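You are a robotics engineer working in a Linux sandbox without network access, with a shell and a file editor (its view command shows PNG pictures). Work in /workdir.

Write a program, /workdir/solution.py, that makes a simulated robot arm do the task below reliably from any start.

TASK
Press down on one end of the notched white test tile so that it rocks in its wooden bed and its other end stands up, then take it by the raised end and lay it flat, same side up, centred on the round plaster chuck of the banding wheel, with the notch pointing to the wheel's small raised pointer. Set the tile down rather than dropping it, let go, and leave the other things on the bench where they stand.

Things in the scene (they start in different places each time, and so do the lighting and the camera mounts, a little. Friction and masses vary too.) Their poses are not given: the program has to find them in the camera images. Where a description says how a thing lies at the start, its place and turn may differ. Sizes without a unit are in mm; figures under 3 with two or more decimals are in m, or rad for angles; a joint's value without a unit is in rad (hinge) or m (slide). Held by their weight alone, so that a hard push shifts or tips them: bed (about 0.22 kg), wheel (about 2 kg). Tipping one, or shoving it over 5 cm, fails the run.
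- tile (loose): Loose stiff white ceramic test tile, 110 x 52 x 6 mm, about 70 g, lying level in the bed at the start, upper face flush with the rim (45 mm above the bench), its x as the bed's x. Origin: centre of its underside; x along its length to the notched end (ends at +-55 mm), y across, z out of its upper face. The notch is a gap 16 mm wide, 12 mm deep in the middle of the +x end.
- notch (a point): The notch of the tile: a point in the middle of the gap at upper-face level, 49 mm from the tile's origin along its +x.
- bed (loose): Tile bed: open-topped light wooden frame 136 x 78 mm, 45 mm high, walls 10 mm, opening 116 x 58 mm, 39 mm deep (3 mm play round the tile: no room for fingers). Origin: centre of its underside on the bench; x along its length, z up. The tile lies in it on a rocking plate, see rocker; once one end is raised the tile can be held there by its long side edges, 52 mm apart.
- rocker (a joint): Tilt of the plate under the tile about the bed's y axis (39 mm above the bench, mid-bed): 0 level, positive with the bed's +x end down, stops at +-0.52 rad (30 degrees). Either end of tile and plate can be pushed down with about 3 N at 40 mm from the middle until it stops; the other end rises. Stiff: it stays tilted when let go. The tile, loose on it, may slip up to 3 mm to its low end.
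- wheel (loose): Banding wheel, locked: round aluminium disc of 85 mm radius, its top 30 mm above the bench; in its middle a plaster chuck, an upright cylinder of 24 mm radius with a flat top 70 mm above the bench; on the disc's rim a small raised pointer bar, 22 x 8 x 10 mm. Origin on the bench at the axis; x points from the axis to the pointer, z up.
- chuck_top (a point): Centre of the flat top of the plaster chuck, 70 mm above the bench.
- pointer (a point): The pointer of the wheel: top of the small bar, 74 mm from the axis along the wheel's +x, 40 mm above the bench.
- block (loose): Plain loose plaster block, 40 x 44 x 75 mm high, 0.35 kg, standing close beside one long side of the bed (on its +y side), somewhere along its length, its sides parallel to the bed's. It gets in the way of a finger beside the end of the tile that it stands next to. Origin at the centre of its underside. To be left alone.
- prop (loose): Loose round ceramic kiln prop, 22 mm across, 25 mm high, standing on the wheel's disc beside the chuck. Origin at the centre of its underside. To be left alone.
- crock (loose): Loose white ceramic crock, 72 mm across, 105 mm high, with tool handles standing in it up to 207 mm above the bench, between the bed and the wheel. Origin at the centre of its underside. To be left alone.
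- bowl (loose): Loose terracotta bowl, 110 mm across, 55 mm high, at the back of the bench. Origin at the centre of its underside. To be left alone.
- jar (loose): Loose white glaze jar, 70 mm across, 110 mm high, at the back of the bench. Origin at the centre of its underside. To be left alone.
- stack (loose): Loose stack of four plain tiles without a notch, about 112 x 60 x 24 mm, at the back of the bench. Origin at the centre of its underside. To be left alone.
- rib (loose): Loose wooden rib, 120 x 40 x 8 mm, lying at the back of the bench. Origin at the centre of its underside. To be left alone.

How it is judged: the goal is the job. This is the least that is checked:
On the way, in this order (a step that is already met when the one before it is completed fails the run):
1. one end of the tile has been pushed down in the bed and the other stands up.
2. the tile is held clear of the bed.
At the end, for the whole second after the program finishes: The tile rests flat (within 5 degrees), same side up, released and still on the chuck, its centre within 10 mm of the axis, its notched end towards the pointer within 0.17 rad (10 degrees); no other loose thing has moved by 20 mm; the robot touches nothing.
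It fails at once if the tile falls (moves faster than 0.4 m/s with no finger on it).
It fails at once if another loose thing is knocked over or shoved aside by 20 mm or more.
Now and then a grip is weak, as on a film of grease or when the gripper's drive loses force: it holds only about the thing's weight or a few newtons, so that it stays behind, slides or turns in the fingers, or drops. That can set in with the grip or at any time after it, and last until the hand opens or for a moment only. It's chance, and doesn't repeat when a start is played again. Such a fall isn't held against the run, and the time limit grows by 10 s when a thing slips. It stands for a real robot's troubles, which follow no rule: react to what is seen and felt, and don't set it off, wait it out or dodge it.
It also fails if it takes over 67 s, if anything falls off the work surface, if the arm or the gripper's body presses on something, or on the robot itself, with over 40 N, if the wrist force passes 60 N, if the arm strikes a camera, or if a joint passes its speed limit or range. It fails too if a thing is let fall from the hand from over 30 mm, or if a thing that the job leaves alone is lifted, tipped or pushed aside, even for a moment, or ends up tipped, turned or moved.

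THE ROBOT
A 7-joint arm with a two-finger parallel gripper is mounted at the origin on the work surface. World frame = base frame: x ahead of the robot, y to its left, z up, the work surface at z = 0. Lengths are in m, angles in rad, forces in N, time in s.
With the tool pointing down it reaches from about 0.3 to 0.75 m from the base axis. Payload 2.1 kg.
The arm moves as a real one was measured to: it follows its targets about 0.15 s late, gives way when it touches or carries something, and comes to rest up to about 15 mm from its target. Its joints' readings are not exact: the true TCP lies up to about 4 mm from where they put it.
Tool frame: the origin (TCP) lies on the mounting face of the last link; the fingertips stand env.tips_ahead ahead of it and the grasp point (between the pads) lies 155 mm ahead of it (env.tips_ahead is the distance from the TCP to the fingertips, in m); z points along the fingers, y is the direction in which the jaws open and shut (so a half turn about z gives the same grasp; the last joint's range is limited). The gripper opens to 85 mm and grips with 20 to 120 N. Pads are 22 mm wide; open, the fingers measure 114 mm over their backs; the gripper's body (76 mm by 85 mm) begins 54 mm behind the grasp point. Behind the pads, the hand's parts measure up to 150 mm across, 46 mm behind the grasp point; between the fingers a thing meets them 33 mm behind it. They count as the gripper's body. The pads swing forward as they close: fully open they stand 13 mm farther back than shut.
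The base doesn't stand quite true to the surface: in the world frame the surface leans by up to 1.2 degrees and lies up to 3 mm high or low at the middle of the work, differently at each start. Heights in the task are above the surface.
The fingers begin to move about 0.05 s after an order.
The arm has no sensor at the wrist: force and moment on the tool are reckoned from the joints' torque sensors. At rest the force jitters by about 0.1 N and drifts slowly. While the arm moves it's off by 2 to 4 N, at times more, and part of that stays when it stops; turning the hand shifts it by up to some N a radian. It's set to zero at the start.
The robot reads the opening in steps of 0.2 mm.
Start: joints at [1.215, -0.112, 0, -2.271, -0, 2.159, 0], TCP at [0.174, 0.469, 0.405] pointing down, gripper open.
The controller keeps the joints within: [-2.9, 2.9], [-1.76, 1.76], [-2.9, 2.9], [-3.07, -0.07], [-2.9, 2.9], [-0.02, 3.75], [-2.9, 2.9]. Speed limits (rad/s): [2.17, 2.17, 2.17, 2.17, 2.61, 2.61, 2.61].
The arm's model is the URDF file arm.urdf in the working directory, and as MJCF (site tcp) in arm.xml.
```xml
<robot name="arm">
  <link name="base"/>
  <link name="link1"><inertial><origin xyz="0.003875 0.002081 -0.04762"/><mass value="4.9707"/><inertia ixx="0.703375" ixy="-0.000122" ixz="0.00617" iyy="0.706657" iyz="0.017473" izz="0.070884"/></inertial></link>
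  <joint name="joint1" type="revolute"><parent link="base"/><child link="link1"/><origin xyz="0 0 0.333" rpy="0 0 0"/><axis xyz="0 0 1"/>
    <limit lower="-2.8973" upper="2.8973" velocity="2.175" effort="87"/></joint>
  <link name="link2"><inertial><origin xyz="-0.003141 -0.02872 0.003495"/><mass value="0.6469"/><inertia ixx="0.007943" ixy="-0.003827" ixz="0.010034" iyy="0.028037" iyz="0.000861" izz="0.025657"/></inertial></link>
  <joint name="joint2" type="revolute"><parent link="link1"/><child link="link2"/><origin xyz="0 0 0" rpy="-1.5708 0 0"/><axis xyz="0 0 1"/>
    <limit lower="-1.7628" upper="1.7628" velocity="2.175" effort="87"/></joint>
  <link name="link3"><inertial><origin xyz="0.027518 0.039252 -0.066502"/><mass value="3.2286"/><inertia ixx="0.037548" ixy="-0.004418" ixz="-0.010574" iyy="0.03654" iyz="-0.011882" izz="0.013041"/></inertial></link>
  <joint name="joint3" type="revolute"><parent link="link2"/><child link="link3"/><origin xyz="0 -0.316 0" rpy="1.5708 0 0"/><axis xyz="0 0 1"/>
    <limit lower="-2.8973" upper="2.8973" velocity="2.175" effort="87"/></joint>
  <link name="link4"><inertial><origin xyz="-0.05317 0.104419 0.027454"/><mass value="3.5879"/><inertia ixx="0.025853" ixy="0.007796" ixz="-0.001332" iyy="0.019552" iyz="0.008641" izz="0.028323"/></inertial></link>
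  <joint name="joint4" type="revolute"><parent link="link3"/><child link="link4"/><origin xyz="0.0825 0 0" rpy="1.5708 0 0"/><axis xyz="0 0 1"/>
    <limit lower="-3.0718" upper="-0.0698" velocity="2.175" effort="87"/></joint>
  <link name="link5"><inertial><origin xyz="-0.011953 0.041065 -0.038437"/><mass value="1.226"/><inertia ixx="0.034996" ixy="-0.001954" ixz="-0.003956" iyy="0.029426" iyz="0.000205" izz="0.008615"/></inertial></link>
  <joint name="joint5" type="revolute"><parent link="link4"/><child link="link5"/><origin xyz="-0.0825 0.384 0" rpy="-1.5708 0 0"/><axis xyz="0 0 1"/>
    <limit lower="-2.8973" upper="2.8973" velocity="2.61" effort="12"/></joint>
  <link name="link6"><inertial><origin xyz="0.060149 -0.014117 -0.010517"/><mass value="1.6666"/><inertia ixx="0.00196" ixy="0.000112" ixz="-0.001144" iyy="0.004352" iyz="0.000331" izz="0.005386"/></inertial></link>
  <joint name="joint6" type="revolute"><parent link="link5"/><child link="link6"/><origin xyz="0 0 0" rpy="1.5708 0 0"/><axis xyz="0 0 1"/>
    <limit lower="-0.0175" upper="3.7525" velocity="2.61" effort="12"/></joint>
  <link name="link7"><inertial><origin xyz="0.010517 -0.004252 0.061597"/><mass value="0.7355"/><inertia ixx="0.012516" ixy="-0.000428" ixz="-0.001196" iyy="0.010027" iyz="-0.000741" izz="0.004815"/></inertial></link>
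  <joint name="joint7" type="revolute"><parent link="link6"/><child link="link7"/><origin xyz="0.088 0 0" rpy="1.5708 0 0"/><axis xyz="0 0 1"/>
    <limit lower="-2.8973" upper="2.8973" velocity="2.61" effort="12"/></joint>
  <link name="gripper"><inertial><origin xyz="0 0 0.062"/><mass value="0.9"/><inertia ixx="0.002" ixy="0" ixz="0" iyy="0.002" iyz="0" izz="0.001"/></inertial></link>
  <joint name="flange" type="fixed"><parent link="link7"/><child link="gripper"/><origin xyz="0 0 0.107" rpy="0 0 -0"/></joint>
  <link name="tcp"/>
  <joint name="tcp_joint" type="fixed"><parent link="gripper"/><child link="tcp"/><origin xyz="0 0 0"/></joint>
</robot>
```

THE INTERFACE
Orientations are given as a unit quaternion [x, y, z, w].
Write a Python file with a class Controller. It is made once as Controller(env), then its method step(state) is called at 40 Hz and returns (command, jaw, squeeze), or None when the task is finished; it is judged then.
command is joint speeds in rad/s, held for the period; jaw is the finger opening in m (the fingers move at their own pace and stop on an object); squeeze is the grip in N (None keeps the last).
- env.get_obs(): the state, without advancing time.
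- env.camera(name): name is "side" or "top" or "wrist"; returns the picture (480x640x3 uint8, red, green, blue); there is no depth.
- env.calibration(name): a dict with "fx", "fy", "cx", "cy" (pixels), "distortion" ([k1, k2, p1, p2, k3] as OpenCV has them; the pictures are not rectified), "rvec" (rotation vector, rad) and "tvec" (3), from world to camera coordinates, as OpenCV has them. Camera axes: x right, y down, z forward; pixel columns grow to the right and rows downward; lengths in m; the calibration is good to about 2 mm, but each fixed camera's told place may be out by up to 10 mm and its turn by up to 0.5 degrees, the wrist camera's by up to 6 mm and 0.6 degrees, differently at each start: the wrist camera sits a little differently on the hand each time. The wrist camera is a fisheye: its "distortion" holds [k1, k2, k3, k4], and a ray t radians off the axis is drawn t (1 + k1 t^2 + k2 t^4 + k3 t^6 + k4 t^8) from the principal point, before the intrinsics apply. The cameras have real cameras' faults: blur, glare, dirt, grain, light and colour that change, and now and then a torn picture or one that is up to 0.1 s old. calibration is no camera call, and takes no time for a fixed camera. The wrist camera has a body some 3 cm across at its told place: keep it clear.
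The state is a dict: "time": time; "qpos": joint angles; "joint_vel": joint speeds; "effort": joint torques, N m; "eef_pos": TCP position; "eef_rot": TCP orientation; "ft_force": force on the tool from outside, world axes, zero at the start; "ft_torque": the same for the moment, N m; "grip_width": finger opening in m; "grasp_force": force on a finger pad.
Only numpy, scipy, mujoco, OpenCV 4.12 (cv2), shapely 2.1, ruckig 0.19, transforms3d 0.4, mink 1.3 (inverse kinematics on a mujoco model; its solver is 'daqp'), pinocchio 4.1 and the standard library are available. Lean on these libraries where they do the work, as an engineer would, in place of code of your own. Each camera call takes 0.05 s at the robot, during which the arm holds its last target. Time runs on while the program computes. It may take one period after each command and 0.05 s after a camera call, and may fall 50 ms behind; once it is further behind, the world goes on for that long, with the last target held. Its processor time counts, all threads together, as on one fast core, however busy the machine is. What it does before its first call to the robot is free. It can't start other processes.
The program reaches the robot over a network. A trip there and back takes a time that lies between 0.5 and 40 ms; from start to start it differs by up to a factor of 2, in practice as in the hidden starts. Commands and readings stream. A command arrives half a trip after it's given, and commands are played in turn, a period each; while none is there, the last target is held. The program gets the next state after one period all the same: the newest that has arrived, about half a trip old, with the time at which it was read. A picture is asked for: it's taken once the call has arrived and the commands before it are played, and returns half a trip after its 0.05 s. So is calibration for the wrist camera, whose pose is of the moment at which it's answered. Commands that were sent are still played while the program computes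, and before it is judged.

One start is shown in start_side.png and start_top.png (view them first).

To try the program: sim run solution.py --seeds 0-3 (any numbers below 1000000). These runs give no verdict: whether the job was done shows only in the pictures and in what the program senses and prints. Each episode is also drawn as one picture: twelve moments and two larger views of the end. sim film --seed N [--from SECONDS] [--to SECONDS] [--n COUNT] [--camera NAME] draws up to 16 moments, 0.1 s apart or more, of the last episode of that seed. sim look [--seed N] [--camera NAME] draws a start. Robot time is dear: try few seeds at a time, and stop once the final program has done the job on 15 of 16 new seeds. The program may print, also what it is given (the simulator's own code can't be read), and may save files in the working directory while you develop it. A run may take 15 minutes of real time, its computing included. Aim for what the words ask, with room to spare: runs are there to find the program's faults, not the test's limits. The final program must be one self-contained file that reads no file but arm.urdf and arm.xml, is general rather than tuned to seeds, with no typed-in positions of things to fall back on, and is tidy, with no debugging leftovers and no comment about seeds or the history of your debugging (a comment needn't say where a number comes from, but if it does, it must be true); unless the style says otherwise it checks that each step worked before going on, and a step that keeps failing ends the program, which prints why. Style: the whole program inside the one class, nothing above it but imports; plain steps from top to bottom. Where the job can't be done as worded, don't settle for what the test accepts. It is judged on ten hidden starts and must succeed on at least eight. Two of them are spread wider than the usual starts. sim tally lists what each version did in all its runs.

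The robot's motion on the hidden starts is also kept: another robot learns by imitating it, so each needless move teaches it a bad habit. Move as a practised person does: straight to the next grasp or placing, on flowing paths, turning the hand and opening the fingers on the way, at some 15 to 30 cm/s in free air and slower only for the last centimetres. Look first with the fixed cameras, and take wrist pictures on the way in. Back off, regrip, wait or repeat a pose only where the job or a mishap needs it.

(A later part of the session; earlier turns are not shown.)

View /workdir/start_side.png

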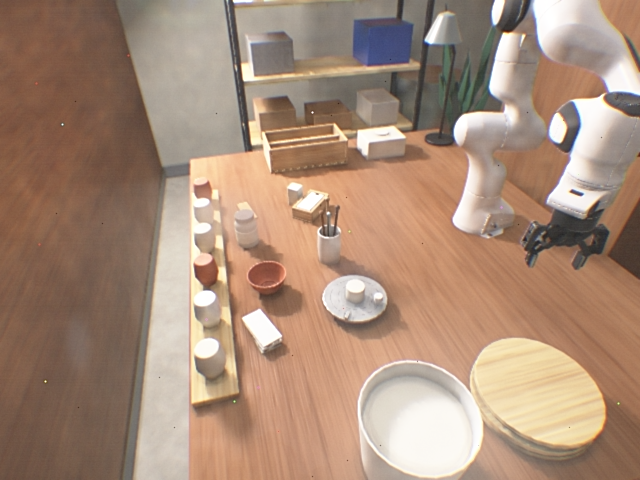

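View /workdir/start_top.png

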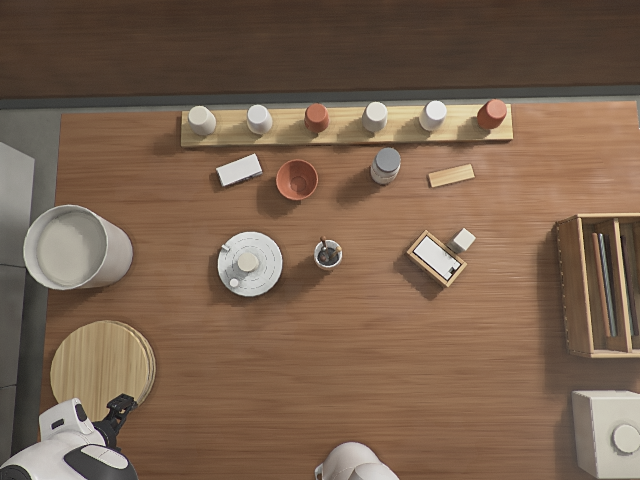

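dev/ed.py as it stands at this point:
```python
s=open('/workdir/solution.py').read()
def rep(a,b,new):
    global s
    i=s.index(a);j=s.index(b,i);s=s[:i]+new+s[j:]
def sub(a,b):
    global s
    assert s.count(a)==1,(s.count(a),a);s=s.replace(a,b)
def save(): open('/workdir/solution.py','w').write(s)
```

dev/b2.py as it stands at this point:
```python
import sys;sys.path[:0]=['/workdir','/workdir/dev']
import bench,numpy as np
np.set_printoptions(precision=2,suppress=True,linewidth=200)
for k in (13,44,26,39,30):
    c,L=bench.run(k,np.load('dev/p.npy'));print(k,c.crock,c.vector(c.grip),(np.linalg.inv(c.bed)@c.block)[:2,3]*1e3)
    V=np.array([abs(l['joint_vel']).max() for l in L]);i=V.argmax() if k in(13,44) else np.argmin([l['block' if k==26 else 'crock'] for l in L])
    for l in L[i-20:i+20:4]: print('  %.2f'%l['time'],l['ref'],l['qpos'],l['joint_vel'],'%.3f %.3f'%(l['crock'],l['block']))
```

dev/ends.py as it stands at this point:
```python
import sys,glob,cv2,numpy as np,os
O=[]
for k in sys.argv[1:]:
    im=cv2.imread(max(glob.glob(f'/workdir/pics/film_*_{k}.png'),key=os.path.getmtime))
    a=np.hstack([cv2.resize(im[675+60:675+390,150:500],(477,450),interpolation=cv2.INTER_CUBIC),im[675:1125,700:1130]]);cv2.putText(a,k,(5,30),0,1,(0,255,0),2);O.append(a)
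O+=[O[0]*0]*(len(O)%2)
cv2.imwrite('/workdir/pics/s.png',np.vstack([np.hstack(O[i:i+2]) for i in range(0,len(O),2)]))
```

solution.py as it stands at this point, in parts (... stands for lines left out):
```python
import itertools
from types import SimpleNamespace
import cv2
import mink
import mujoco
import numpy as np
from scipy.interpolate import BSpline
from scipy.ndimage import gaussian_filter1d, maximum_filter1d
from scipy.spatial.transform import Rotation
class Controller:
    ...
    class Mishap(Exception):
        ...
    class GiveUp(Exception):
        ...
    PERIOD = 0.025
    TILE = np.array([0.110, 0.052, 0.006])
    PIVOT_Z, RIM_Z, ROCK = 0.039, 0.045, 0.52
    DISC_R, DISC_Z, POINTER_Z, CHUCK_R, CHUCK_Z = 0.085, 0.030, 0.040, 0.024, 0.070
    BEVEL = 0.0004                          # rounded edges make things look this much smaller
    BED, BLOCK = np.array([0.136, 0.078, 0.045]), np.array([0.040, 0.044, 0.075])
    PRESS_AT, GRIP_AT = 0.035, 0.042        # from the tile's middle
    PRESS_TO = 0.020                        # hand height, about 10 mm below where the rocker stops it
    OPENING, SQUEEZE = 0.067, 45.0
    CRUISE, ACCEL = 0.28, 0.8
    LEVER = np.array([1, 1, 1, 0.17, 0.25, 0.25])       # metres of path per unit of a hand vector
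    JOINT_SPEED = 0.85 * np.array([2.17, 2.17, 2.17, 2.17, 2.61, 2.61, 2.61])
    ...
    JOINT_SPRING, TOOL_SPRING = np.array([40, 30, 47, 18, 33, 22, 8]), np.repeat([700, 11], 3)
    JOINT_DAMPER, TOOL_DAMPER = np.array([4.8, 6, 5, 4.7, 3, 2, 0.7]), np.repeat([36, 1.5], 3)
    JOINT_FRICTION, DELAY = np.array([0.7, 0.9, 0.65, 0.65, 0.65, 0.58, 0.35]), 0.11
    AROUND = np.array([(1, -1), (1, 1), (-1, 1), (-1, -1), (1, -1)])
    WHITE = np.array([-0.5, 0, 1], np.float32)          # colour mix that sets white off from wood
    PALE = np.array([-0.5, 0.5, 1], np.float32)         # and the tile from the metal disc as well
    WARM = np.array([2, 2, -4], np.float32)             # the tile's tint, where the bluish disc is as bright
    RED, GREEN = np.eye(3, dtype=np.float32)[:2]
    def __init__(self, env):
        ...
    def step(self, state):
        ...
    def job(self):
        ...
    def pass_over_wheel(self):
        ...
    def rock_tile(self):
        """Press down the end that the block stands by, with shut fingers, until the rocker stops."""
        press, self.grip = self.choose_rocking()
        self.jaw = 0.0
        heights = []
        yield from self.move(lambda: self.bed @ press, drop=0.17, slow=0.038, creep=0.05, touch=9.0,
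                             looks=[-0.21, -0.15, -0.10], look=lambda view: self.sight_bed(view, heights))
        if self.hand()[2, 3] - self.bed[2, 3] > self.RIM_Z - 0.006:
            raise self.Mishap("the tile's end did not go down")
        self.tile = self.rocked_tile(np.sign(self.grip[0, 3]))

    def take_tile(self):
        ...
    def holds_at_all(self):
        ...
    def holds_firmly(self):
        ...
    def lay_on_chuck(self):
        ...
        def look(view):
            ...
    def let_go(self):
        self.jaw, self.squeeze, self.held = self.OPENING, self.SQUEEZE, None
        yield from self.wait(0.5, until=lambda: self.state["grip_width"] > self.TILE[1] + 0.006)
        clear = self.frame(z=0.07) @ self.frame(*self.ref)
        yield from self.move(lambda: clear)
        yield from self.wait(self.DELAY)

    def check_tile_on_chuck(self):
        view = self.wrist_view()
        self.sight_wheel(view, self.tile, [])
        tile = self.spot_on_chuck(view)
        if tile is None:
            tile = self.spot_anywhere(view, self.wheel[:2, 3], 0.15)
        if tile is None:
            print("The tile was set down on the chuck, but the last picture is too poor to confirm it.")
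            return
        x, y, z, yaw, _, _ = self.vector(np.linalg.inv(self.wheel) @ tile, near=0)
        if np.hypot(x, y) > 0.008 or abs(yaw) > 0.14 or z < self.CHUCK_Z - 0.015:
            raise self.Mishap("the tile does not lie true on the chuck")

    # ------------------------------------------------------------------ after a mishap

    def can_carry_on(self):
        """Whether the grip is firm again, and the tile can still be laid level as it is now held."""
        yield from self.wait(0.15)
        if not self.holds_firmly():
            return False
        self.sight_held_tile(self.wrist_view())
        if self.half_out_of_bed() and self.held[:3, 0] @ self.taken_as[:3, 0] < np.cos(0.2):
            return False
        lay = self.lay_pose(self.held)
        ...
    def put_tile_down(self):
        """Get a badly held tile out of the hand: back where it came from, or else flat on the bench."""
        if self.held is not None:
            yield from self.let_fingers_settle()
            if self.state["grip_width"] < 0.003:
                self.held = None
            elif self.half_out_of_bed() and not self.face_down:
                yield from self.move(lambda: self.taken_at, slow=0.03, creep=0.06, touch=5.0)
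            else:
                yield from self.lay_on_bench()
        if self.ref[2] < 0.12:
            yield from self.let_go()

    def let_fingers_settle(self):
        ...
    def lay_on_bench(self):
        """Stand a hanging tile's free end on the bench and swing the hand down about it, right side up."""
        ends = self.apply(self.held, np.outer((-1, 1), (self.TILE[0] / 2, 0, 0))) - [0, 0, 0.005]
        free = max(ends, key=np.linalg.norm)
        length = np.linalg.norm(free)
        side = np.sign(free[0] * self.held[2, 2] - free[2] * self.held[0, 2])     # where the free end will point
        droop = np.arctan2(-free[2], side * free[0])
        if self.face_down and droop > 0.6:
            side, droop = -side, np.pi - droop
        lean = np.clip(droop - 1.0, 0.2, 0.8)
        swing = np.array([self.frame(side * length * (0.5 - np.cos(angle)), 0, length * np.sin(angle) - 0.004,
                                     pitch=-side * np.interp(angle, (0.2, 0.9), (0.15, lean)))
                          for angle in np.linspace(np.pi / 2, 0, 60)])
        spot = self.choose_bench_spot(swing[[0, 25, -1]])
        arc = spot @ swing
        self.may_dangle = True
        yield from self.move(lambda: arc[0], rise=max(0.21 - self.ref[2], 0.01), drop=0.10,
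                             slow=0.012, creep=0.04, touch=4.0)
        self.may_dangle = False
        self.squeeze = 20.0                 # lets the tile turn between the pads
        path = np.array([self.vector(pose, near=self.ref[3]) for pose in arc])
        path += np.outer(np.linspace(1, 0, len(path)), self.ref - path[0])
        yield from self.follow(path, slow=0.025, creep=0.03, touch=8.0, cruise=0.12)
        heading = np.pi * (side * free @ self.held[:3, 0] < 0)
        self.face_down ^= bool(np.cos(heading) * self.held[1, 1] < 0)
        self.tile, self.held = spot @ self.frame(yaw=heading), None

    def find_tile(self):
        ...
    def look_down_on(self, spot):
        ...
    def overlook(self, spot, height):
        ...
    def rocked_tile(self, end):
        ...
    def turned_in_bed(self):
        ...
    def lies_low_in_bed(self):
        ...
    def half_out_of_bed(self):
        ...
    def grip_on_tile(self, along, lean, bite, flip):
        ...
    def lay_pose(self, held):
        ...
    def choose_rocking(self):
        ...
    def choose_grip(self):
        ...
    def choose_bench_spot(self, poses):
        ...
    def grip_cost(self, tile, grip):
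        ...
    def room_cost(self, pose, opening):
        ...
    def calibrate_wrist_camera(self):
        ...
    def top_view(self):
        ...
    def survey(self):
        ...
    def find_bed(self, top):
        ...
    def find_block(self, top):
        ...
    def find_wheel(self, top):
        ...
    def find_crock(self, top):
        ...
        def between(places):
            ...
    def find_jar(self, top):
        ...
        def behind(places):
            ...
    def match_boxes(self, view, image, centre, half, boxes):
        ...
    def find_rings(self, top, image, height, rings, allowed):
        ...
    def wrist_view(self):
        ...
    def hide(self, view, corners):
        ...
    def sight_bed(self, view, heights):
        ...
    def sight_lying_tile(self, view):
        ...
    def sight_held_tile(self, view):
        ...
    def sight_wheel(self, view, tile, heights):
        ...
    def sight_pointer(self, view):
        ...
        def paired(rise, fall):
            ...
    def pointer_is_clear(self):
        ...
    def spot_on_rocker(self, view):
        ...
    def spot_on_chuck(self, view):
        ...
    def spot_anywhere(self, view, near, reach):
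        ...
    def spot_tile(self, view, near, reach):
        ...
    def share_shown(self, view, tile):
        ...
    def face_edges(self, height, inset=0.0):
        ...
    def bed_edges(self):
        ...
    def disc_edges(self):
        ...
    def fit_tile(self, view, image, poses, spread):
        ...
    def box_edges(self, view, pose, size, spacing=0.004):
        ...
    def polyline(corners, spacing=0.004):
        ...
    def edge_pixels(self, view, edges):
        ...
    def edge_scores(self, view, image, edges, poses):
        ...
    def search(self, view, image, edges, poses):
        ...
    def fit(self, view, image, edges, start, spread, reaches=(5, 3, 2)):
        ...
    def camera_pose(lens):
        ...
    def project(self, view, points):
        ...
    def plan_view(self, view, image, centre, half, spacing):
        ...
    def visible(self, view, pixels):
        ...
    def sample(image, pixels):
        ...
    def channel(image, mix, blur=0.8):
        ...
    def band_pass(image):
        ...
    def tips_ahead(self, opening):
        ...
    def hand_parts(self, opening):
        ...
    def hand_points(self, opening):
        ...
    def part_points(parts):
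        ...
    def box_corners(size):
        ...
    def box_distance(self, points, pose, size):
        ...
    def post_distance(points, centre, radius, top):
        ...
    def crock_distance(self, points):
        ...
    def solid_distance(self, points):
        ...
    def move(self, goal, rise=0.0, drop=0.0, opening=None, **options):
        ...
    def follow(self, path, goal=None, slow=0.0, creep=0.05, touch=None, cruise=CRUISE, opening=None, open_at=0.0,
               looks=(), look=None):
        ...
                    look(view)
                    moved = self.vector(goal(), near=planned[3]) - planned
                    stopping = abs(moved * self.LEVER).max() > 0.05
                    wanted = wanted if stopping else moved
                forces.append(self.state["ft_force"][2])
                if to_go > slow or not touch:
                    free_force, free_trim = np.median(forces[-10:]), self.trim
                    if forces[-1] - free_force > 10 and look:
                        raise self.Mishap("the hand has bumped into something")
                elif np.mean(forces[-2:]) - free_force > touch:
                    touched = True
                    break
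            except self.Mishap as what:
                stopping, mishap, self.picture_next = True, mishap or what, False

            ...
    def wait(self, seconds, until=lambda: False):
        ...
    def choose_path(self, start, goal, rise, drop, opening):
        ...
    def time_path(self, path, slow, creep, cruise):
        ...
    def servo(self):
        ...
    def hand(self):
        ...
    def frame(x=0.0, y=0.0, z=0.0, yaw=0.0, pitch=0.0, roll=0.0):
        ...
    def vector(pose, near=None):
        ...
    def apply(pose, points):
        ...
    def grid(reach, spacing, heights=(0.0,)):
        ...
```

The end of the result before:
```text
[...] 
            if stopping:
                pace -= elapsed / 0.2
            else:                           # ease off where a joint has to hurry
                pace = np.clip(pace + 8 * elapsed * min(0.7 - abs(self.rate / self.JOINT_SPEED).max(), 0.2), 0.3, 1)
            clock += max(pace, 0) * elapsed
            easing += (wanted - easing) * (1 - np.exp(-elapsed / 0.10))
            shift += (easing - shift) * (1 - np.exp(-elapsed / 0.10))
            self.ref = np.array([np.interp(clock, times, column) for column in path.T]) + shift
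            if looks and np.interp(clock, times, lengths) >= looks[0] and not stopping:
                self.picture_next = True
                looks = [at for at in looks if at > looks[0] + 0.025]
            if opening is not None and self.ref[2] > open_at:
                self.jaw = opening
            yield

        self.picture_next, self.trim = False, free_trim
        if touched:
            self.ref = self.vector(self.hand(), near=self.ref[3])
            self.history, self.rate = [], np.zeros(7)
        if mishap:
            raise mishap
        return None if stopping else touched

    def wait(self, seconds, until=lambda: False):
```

```bash
cd /workdir && python - <<'E'
import sys;sys.path.insert(0,'dev')
from ed import rep,sub,save
sub("                    if forces[-1] - free_force > 10 and look:\n","                    under_way = len(forces) > 10        # and clear of what the last move ended on\n                    if look and under_way and forces[-1] - free_force > 10:\n")
sub("""        if self.ref[2] < 0.12:
            yield from self.let_go()
""","""        if self.ref[2] < 0.12:              # shut fingers may be down in the bed, so they come out before opening
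            yield from self.back_off() if self.state["grip_width"] < 0.003 else self.let_go()
""")
sub("""        clear = self.frame(z=0.07) @ self.frame(*self.ref)
""","""        yield from self.back_off()

    def back_off(self):
        clear = self.frame(z=0.07) @ self.frame(*self.ref)
""")
sub("""        self.jaw, self.squeeze, self.held = self.OPENING, self.SQUEEZE, None
""","""        self.jaw, self.held = self.OPENING, None
""")
sub("""        heading = np.pi * (side""","""        self.squeeze = self.SQUEEZE
        heading = np.pi * (side""")
sub("slow=0.038, creep=0.05, touch=9.0","slow=0.038, creep=0.045, touch=11.0")
save()
E
cat > dev/acc.py <<'E'
import sys;sys.path[:0]=['/workdir','/workdir/dev']
import glob,os,cv2,numpy as np,off,subprocess
from solution import Controller
np.set_printoptions(precision=1)
O=[]
for k in sys.argv[1:]:
    p=f'data/top_{k}.png'
    if not os.path.exists(p): os.rename(subprocess.check_output(['sim','look','--seed',k,'--camera','top'],text=True).split()[-1],p)
    c=Controller(off.Env(int(k)));c.survey();v=c.top_view();start=v.image
    im=cv2.resize(cv2.imread(max(glob.glob(f'pics/film_*_{k}.png'),key=os.path.getmtime))[675:,600:],(640,480),interpolation=cv2.INTER_CUBIC)[...,::-1];v.image=im
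    W,q=c.fit(v,c.channel(im,c.WHITE),c.disc_edges(),c.wheel,[.003,.003,0,0,0,0],(2,2))
    w=W@c.frame(z=.07)
    pl=c.plan_view(v,im,w@c.frame(z=.006),(.085,.085),.0005)[0][::-1,:,::-1].copy();pl=cv2.normalize(pl,None,0,255,cv2.NORM_MINMAX)
    for x,y in c.AROUND*(110,52): cv2.drawMarker(pl,(int(170+x),int(170+y)),(0,0,255),0,10)
    P=c.apply(W,np.array([.074,0,.04]));cam=np.linalg.inv(v.pose)[:3,3];X=cam+(P-cam)*(.076-cam[2])/(P[2]-cam[2]);X=c.apply(np.linalg.inv(w),X)*2000
    cv2.circle(pl,(int(170+X[0]),int(170-X[1])),3,(255,0,0),-1);cv2.putText(pl,k,(5,25),0,.8,(0,255,0),2);O.append(pl)
O+=[O[0]*0]*(-len(O)%4)
cv2.imwrite('pics/s.png',np.vstack([np.hstack(O[i:i+4]) for i in range(0,len(O),4)]))
E
python dev/acc.py 203 204 207 209 210 211 212 202
```

View /workdir/pics/s.png

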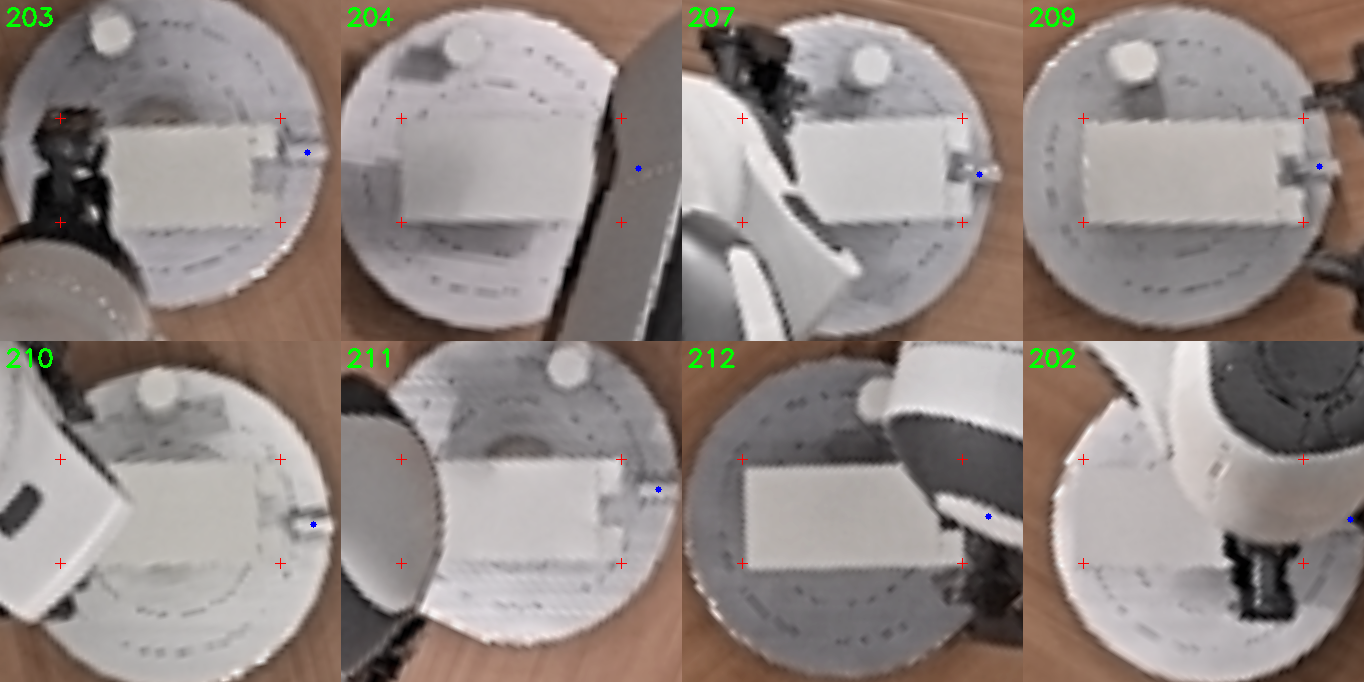

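```bash
cd /workdir && python - <<'E'
import sys;sys.path.insert(0,'dev')
from ed import rep,sub,save
rep("    def check_tile_on_chuck","    # ------------------------------------------------------------------ after a mishap",'''    def check_tile_on_chuck(self):
        """Look at the tile as it lies, and a second time if the first picture does not show it true."""
        seen = False
        for _ in range(2):
            view = self.wrist_view()
            self.sight_wheel(view, self.tile, [])
            tile = self.spot_on_chuck(view)
            if tile is None:
                tile = self.spot_anywhere(view, self.wheel[:2, 3], 0.15)
            if tile is not None:
                seen = True
                x, y, z, yaw, _, _ = self.vector(np.linalg.inv(self.wheel) @ tile, near=0)
                if np.hypot(x, y) < 0.008 and abs(yaw) < 0.14 and z > self.CHUCK_Z - 0.015:
                    return
        if seen:
            raise self.Mishap("the tile does not lie true on the chuck")
        print("The tile was set down on the chuck, but the last pictures are too poor to confirm it.")

''')
save()
E
sed -n 84,325p solution.py; sed -n '/def sight_bed/,/def sight_pointer/p' solution.py
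```

```text

    # ------------------------------------------------------------------ the job

    def job(self):
        self.calibrate_wrist_camera()
        self.survey()
        if not self.pointer_is_clear():
            yield from self.pass_over_wheel()
        for _ in range(5):
            try:
                if self.lies_low_in_bed():
                    yield from self.rock_tile()
                else:
                    self.grip = self.choose_grip()
                yield from self.take_tile()
                if self.face_down:
                    raise self.Mishap("the tile has to be turned over")
                yield from self.lay_on_chuck()
                yield from self.let_go()
                self.check_tile_on_chuck()
                return
            except self.Mishap as what:
                print(f"{self.state['time']:.1f} s: {what}")
            yield from self.put_tile_down()
            yield from self.find_tile()
        raise self.GiveUp("five tries did not get the tile onto the chuck")

    def pass_over_wheel(self):
        """Where glare hides the pointer from the top camera, go by the wheel for a closer look."""
        heights = []
        for shift in (0.04, -0.04):
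            over = self.overlook(self.wheel[:2, 3], 0.25) @ self.frame(shift)
            yield from self.move(lambda: over, rise=0.005, drop=0.005)
            self.sight_wheel(self.wrist_view(), self.tile, heights)
            if self.pointer_is_clear():
                return
        print("The pointer shows only faintly; going by the likeliest place.")

    def rock_tile(self):
        """Press down the end that the block stands by, with shut fingers, until the rocker stops."""
        press, self.grip = self.choose_rocking()
        self.jaw = 0.0
        heights = []
        yield from self.move(lambda: self.bed @ press, drop=0.17, slow=0.038, creep=0.045, touch=11.0,
                             looks=[-0.21, -0.15, -0.10], look=lambda view: self.sight_bed(view, heights))
        if self.hand()[2, 3] - self.bed[2, 3] > self.RIM_Z - 0.006:
            raise self.Mishap("the tile's end did not go down")
        self.tile = self.rocked_tile(np.sign(self.grip[0, 3]))

    def take_tile(self):
        """Straddle the tile's long edges and close on them."""
        bite = self.TILE[2] / 2 - self.grip[2, 3]
        feel = self.frame(z=-0.008 * (bite < 0.004))        # a tile lying flat: feel for what it lies on
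        near = self.ref[2] < self.tile[2, 3] + 0.03
        touched = yield from self.move(lambda: feel @ self.tile @ self.grip, rise=0.075 * near, drop=0.055,
                                       slow=0.008 - 2 * feel[2, 3], creep=0.04, touch=5.0, opening=self.OPENING,
                                       looks=[-0.06, -0.03], look=self.sight_lying_tile)
        if touched:                         # make room for the fingertips, which swing forward as they close
            clear = self.frame(z=0.0035) @ self.hand()
            yield from self.move(lambda: clear)
        for _ in range(2):
            self.jaw = 0.0
            yield from self.wait(0.6, until=lambda: self.state["grasp_force"] > 0.8 * self.SQUEEZE)
            if self.holds_firmly():
                x, _, z, yaw, pitch, _ = self.vector(np.linalg.inv(self.hand()) @ self.tile)
                self.held = self.frame(x, 0, z, np.pi * round(yaw / np.pi), pitch)      # the pads square it up
                self.taken_at, self.taken_as = self.hand(), self.held
                return
            if self.state["grip_width"] < self.TILE[1] - 0.005:
                break
            self.jaw = self.OPENING
            yield from self.wait(0.3)
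        raise self.Mishap("the fingers have no firm hold of the tile")

    def holds_at_all(self):
        return abs(self.state["grip_width"] - self.TILE[1]) < 0.005

    def holds_firmly(self):
        return self.holds_at_all() and self.state["grasp_force"] > 0.3 * self.SQUEEZE

    def lay_on_chuck(self):
        """Carry the tile to the wheel, watching it on the way, and lower it until the chuck bears it."""
        heights = []

        def look(view):
            if self.sight_held_tile(view):
                raise self.Mishap("the tile has turned in the fingers")
            if np.linalg.norm(view.hand[:2, 3] - self.wheel[:2, 3]) < 0.16:
                self.sight_wheel(view, view.hand @ self.held, heights)

        for _ in range(3):
            to_go = np.linalg.norm(self.ref[:2] - self.wheel[:2, 3])
            try:
                yield from self.move(lambda: self.frame(z=-0.012) @ self.lay_pose(self.held),
                                     rise=max(0.165 - self.ref[2], 0), drop=0.14, slow=0.022, creep=0.03, touch=3.5,
                                     looks=[0.03, *np.arange(0.10, to_go - 0.02, 0.14), -0.20, -0.135, -0.08],
                                     look=look)
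                return
            except self.Mishap:
                if not (yield from self.can_carry_on()):
                    raise
        raise self.Mishap("the tile keeps turning in the fingers")

    def let_go(self):
        self.jaw, self.held = self.OPENING, None
        yield from self.wait(0.5, until=lambda: self.state["grip_width"] > self.TILE[1] + 0.006)
        yield from self.back_off()

    def back_off(self):
        clear = self.frame(z=0.07) @ self.frame(*self.ref)
        yield from self.move(lambda: clear)
        yield from self.wait(self.DELAY)

    def check_tile_on_chuck(self):
        """Look at the tile as it lies, and a second time if the first picture does not show it true."""
        seen = False
        for _ in range(2):
            view = self.wrist_view()
            self.sight_wheel(view, self.tile, [])
            tile = self.spot_on_chuck(view)
            if tile is None:
                tile = self.spot_anywhere(view, self.wheel[:2, 3], 0.15)
            if tile is not None:
                seen = True
                x, y, z, yaw, _, _ = self.vector(np.linalg.inv(self.wheel) @ tile, near=0)
                if np.hypot(x, y) < 0.008 and abs(yaw) < 0.14 and z > self.CHUCK_Z - 0.015:
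                    return
        if seen:
            raise self.Mishap("the tile does not lie true on the chuck")
        print("The tile was set down on the chuck, but the last pictures are too poor to confirm it.")

    # ------------------------------------------------------------------ after a mishap

    def can_carry_on(self):
        """Whether the grip is firm again, and the tile can still be laid level as it is now held."""
        yield from self.wait(0.15)
        if not self.holds_firmly():
            return False
        self.sight_held_tile(self.wrist_view())
        if self.half_out_of_bed() and self.held[:3, 0] @ self.taken_as[:3, 0] < np.cos(0.2):
            return False
        lay = self.lay_pose(self.held)
        return lay[2, 2] > np.cos(0.7) and abs(self.held[0, 3]) < 0.048 and self.room_cost(lay, self.OPENING) < 3

    def put_tile_down(self):
        """Get a badly held tile out of the hand: back where it came from, or else flat on the bench."""
        if self.held is not None:
            yield from self.let_fingers_settle()
            if self.state["grip_width"] < 0.003:
                self.held = None
            elif self.half_out_of_bed() and not self.face_down:
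                yield from self.move(lambda: self.taken_at, slow=0.03, creep=0.06, touch=5.0)
            else:
                yield from self.lay_on_bench()
        if self.ref[2] < 0.12:              # shut fingers may be down in the bed, so they come out before opening
            yield from self.back_off() if self.state["grip_width"] < 0.003 else self.let_go()

    def let_fingers_settle(self):
        for _ in range(8):
            before = self.state["grip_width"]
            yield from self.wait(0.1)
            if abs(self.state["grip_width"] - before) < 0.001:
                return

    def lay_on_bench(self):
        """Stand a hanging tile's free end on the bench and swing the hand down about it, right side up."""
        ends = self.apply(self.held, np.outer((-1, 1), (self.TILE[0] / 2, 0, 0))) - [0, 0, 0.005]
        free = max(ends, key=np.linalg.norm)
        length = np.linalg.norm(free)
        side = np.sign(free[0] * self.held[2, 2] - free[2] * self.held[0, 2])     # where the free end will point
        droop = np.arctan2(-free[2], side * free[0])
        if self.face_down and droop > 0.6:
            side, droop = -side, np.pi - droop
        lean = np.clip(droop - 1.0, 0.2, 0.8)
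        swing = np.array([self.frame(side * length * (0.5 - np.cos(angle)), 0, length * np.sin(angle) - 0.004,
                                     pitch=-side * np.interp(angle, (0.2, 0.9), (0.15, lean)))
                          for angle in np.linspace(np.pi / 2, 0, 60)])
        spot = self.choose_bench_spot(swing[[0, 25, -1]])
        arc = spot @ swing
        self.may_dangle = True
        yield from self.move(lambda: arc[0], rise=max(0.21 - self.ref[2], 0.01), drop=0.10,
                             slow=0.012, creep=0.04, touch=4.0)
        self.may_dangle = False
        self.squeeze = 20.0                 # lets the tile turn between the pads
        path = np.array([self.vector(pose, near=self.ref[3]) for pose in arc])
        path += np.outer(np.linspace(1, 0, len(path)), self.ref - path[0])
        yield from self.follow(path, slow=0.025, creep=0.03, touch=8.0, cruise=0.12)
        self.squeeze = self.SQUEEZE
        heading = np.pi * (side * free @ self.held[:3, 0] < 0)
        self.face_down ^= bool(np.cos(heading) * self.held[1, 1] < 0)
        self.tile, self.held = spot @ self.frame(yaw=heading), None

    def find_tile(self):
        """Look for the tile in the bed, where it was last known to be, and then with the top camera."""
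        tile, spot = None, self.tile[:2, 3]
        if np.linalg.norm(self.ref[:2] - self.bed[:2, 3]) < 0.08:
            self.jaw = max(self.jaw, self.OPENING)
            yield from self.wait(0.5, until=lambda: self.state["grip_width"] > self.OPENING - 0.005)
            tile = self.spot_on_rocker(self.wrist_view())
        if tile is None:
            tile = yield from self.look_down_on(spot)
        if tile is None:
            yield from self.move(lambda: self.home, rise=0.02, drop=0.02)
            glimpse = self.spot_tile(self.top_view(), spot, 0.35)
            if glimpse is not None:
                tile = yield from self.look_down_on(glimpse[:2, 3])
        if tile is None:
            raise self.GiveUp("the tile is nowhere to be seen")
        # A falling tile tumbles about the line between the pads, so that line tells which side is up.
        self.face_down ^= bool(tile[:3, 1] @ self.tile[:3, 1] < 0)
        self.tile = tile

    def look_down_on(self, spot):
        """The tile as seen from straight above, starting over a spot; or None."""
        self.jaw = 0.085
        for height in (0.16, 0.26, 0.26):
            over = self.overlook(spot, height)
            if height < 0.2 and self.room_cost(over, self.jaw) > 1:
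                continue
            yield from self.move(lambda: over, rise=max(0.15 - self.ref[2], 0.005), drop=0.005)
            yield from self.wait(0.25)
            view = self.wrist_view()
            tile = self.spot_tile(view, spot, height)
            if tile is None and height > 0.2:
                return None
            if tile is not None:
                below = np.linalg.norm(tile[:2, 3] - view.hand[:2, 3]) < 0.8 * height
                if below and self.share_shown(view, tile) > 0.95:
                    return tile
                spot = tile[:2, 3]
        return tile

    # ------------------------------------------------------------------ where the hand has to be

    def overlook(self, spot, height):
        """A hand pose from which the wrist camera looks down on a spot, as far as the arm reaches."""
        bearing = np.arctan2(spot[1], spot[0])
        radius = np.clip(np.linalg.norm(spot), 0.36, 0.64)
        yaw = np.clip(self.ref[3], bearing - 2.3, bearing + 2.3)
        return self.frame(radius * np.cos(bearing), radius * np.sin(bearing), height, yaw) @ self.frame(0.04)

    def rocked_tile(self, end):
    def sight_bed(self, view, heights):
        """An old picture taken on the way down errs mainly in height, so that is the median of all."""
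        image, edges = self.channel(view.image, self.GREEN), self.bed_edges()
        poses = [self.frame(*shift) @ self.bed for shift in self.grid(0.014 if heights else 0.028, 0.002)]
        start = self.search(view, image, edges, poses)
        bed, support = self.fit(view, image, edges, start, [0.01, 0.01, 0.01, 0.05, 0, 0])
        if support > 0.5:
            heights.append(bed[2, 3])
            bed[2, 3] = np.median(heights)
            shift = bed[:2, 3] - self.bed[:2, 3]            # the top camera's error, the same for all it showed
            self.crock, self.jar = self.crock + shift, self.jar + shift
            self.bed, self.block = bed, bed @ np.linalg.inv(self.bed) @ self.block
        elif not heights and view.hand[2, 3] < 0.16:
            raise self.Mishap("the wrist camera does not show the tile level in its bed")

    def sight_lying_tile(self, view):
        """Correct the tile's place and turn on the way to gripping it, and check that it has not stayed level."""
        image = self.channel(view.image, self.PALE)
        poses = [self.tile @ self.frame(*shift) for shift in self.grid(0.007, 0.001)]
        tile, support = self.fit_tile(view, image, poses, [0.003, 0.003, 0.002, 0.03, 0.02, 0])
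        if support > 0.6:
            x, y, z, yaw, _, _ = self.vector(tile)
            _, _, height, _, pitch, roll = self.vector(self.tile)
            leeway = 0.0012 if self.box_distance(tile[:3, 3], self.bed, self.BED) < 0 else 0.004
            self.tile = self.frame(x, y, np.clip(z, height - leeway, height + leeway), yaw, pitch, roll)
            return
        _, level = self.fit(view, self.channel(view.image, self.GREEN), self.bed_edges(), self.bed,
                            [0.003, 0.003, 0.003, 0.02, 0, 0])
        if level > 0.85:
            raise self.Mishap("the tile still lies level in its bed")

    def sight_held_tile(self, view):
        """Update the tile's pose in the hand; True if it has turned or slid there."""
        image = self.channel(view.image, self.PALE)
        pads = self.frame(z=0.009)
        turns, slides = np.array(list(itertools.product(np.arange(-30, 31) * 0.06, np.arange(-4, 5) * 0.003))).T
        from_pads = np.linalg.inv(pads) @ self.held
        poses = np.array([view.hand @ pads @ self.frame(pitch=turn) @ from_pads @ self.frame(slide)
                          for turn, slide in zip(turns, slides)])
        face_seen = np.sign(np.linalg.inv(view.pose @ poses)[:, 2, 3])
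        scores = face_seen * self.edge_scores(view, image, self.face_edges(self.TILE[2] / 2), poses)
        unmoved = (abs(turns) < 0.1) & (abs(slides) < 0.007)
        scores[~unmoved & (poses[:, 2, 3] > (view.hand @ self.held)[2, 3] + 0.006)] = -np.inf      # it can only sink
        moved = scores.max() > 1.15 * scores[unmoved].max() + 1.0
        start = poses[np.where(unmoved | moved, scores, -np.inf).argmax()]
        tile, support = self.fit_tile(view, image, [start @ self.frame(x) for x in np.arange(-3, 4) * 0.0015],
                                      [0.004, 0.001, 0.002, 0.01, 0.05, 0])
        seen = np.linalg.inv(view.hand) @ tile
        change = self.vector(np.linalg.inv(self.held) @ seen, near=0)
        # A tile hanging edge-on fits poorly; over the wood it is enough that its old outline has gone.
        over_wood = np.linalg.norm(view.hand[:2, 3] - self.wheel[:2, 3]) > 0.2
        gone = moved and over_wood and scores[unmoved].max() < 1.2
        moved = gone or support > 0.65 and (abs(change[4]) > 0.12 or moved)
        ends_show = abs(np.linalg.inv(view.pose @ tile)[0, 3]) < 0.06 and not self.half_out_of_bed()
        if moved or (support > 0.75 and ends_show):
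            turn = np.arctan2(*(self.held.T @ seen)[[0, 2], 2])
            self.held = self.held @ self.frame(*np.array([change[0], 0, change[2], 0, turn]) * (1 if moved else 0.6))
        return moved

    def sight_wheel(self, view, tile, heights):
        view = SimpleNamespace(**vars(view) | {"hidden": view.hidden.copy()})
        self.hide(view, self.apply(tile, self.box_corners(self.TILE)))
        image, edges = self.channel(view.image, self.WHITE), self.disc_edges()
        poses = [self.frame(*shift) @ self.wheel for shift in self.grid(0.014 if heights else 0.028, 0.002)]
        start = self.search(view, image, edges, poses)
        wheel, support = self.fit(view, image, edges, start, [0.01, 0.01, 0.01, 0, 0, 0], reaches=(8, 5, 3))
        if support > 0.6:
            heights.append(wheel[2, 3])
            self.wheel = wheel
            self.hide(view, self.apply(wheel, self.box_corners((0.045, 0.045, self.CHUCK_Z))))
            self.sight_pointer(view)
            self.wheel[2, 3] = np.median(heights)

    def sight_pointer(self, view):
```

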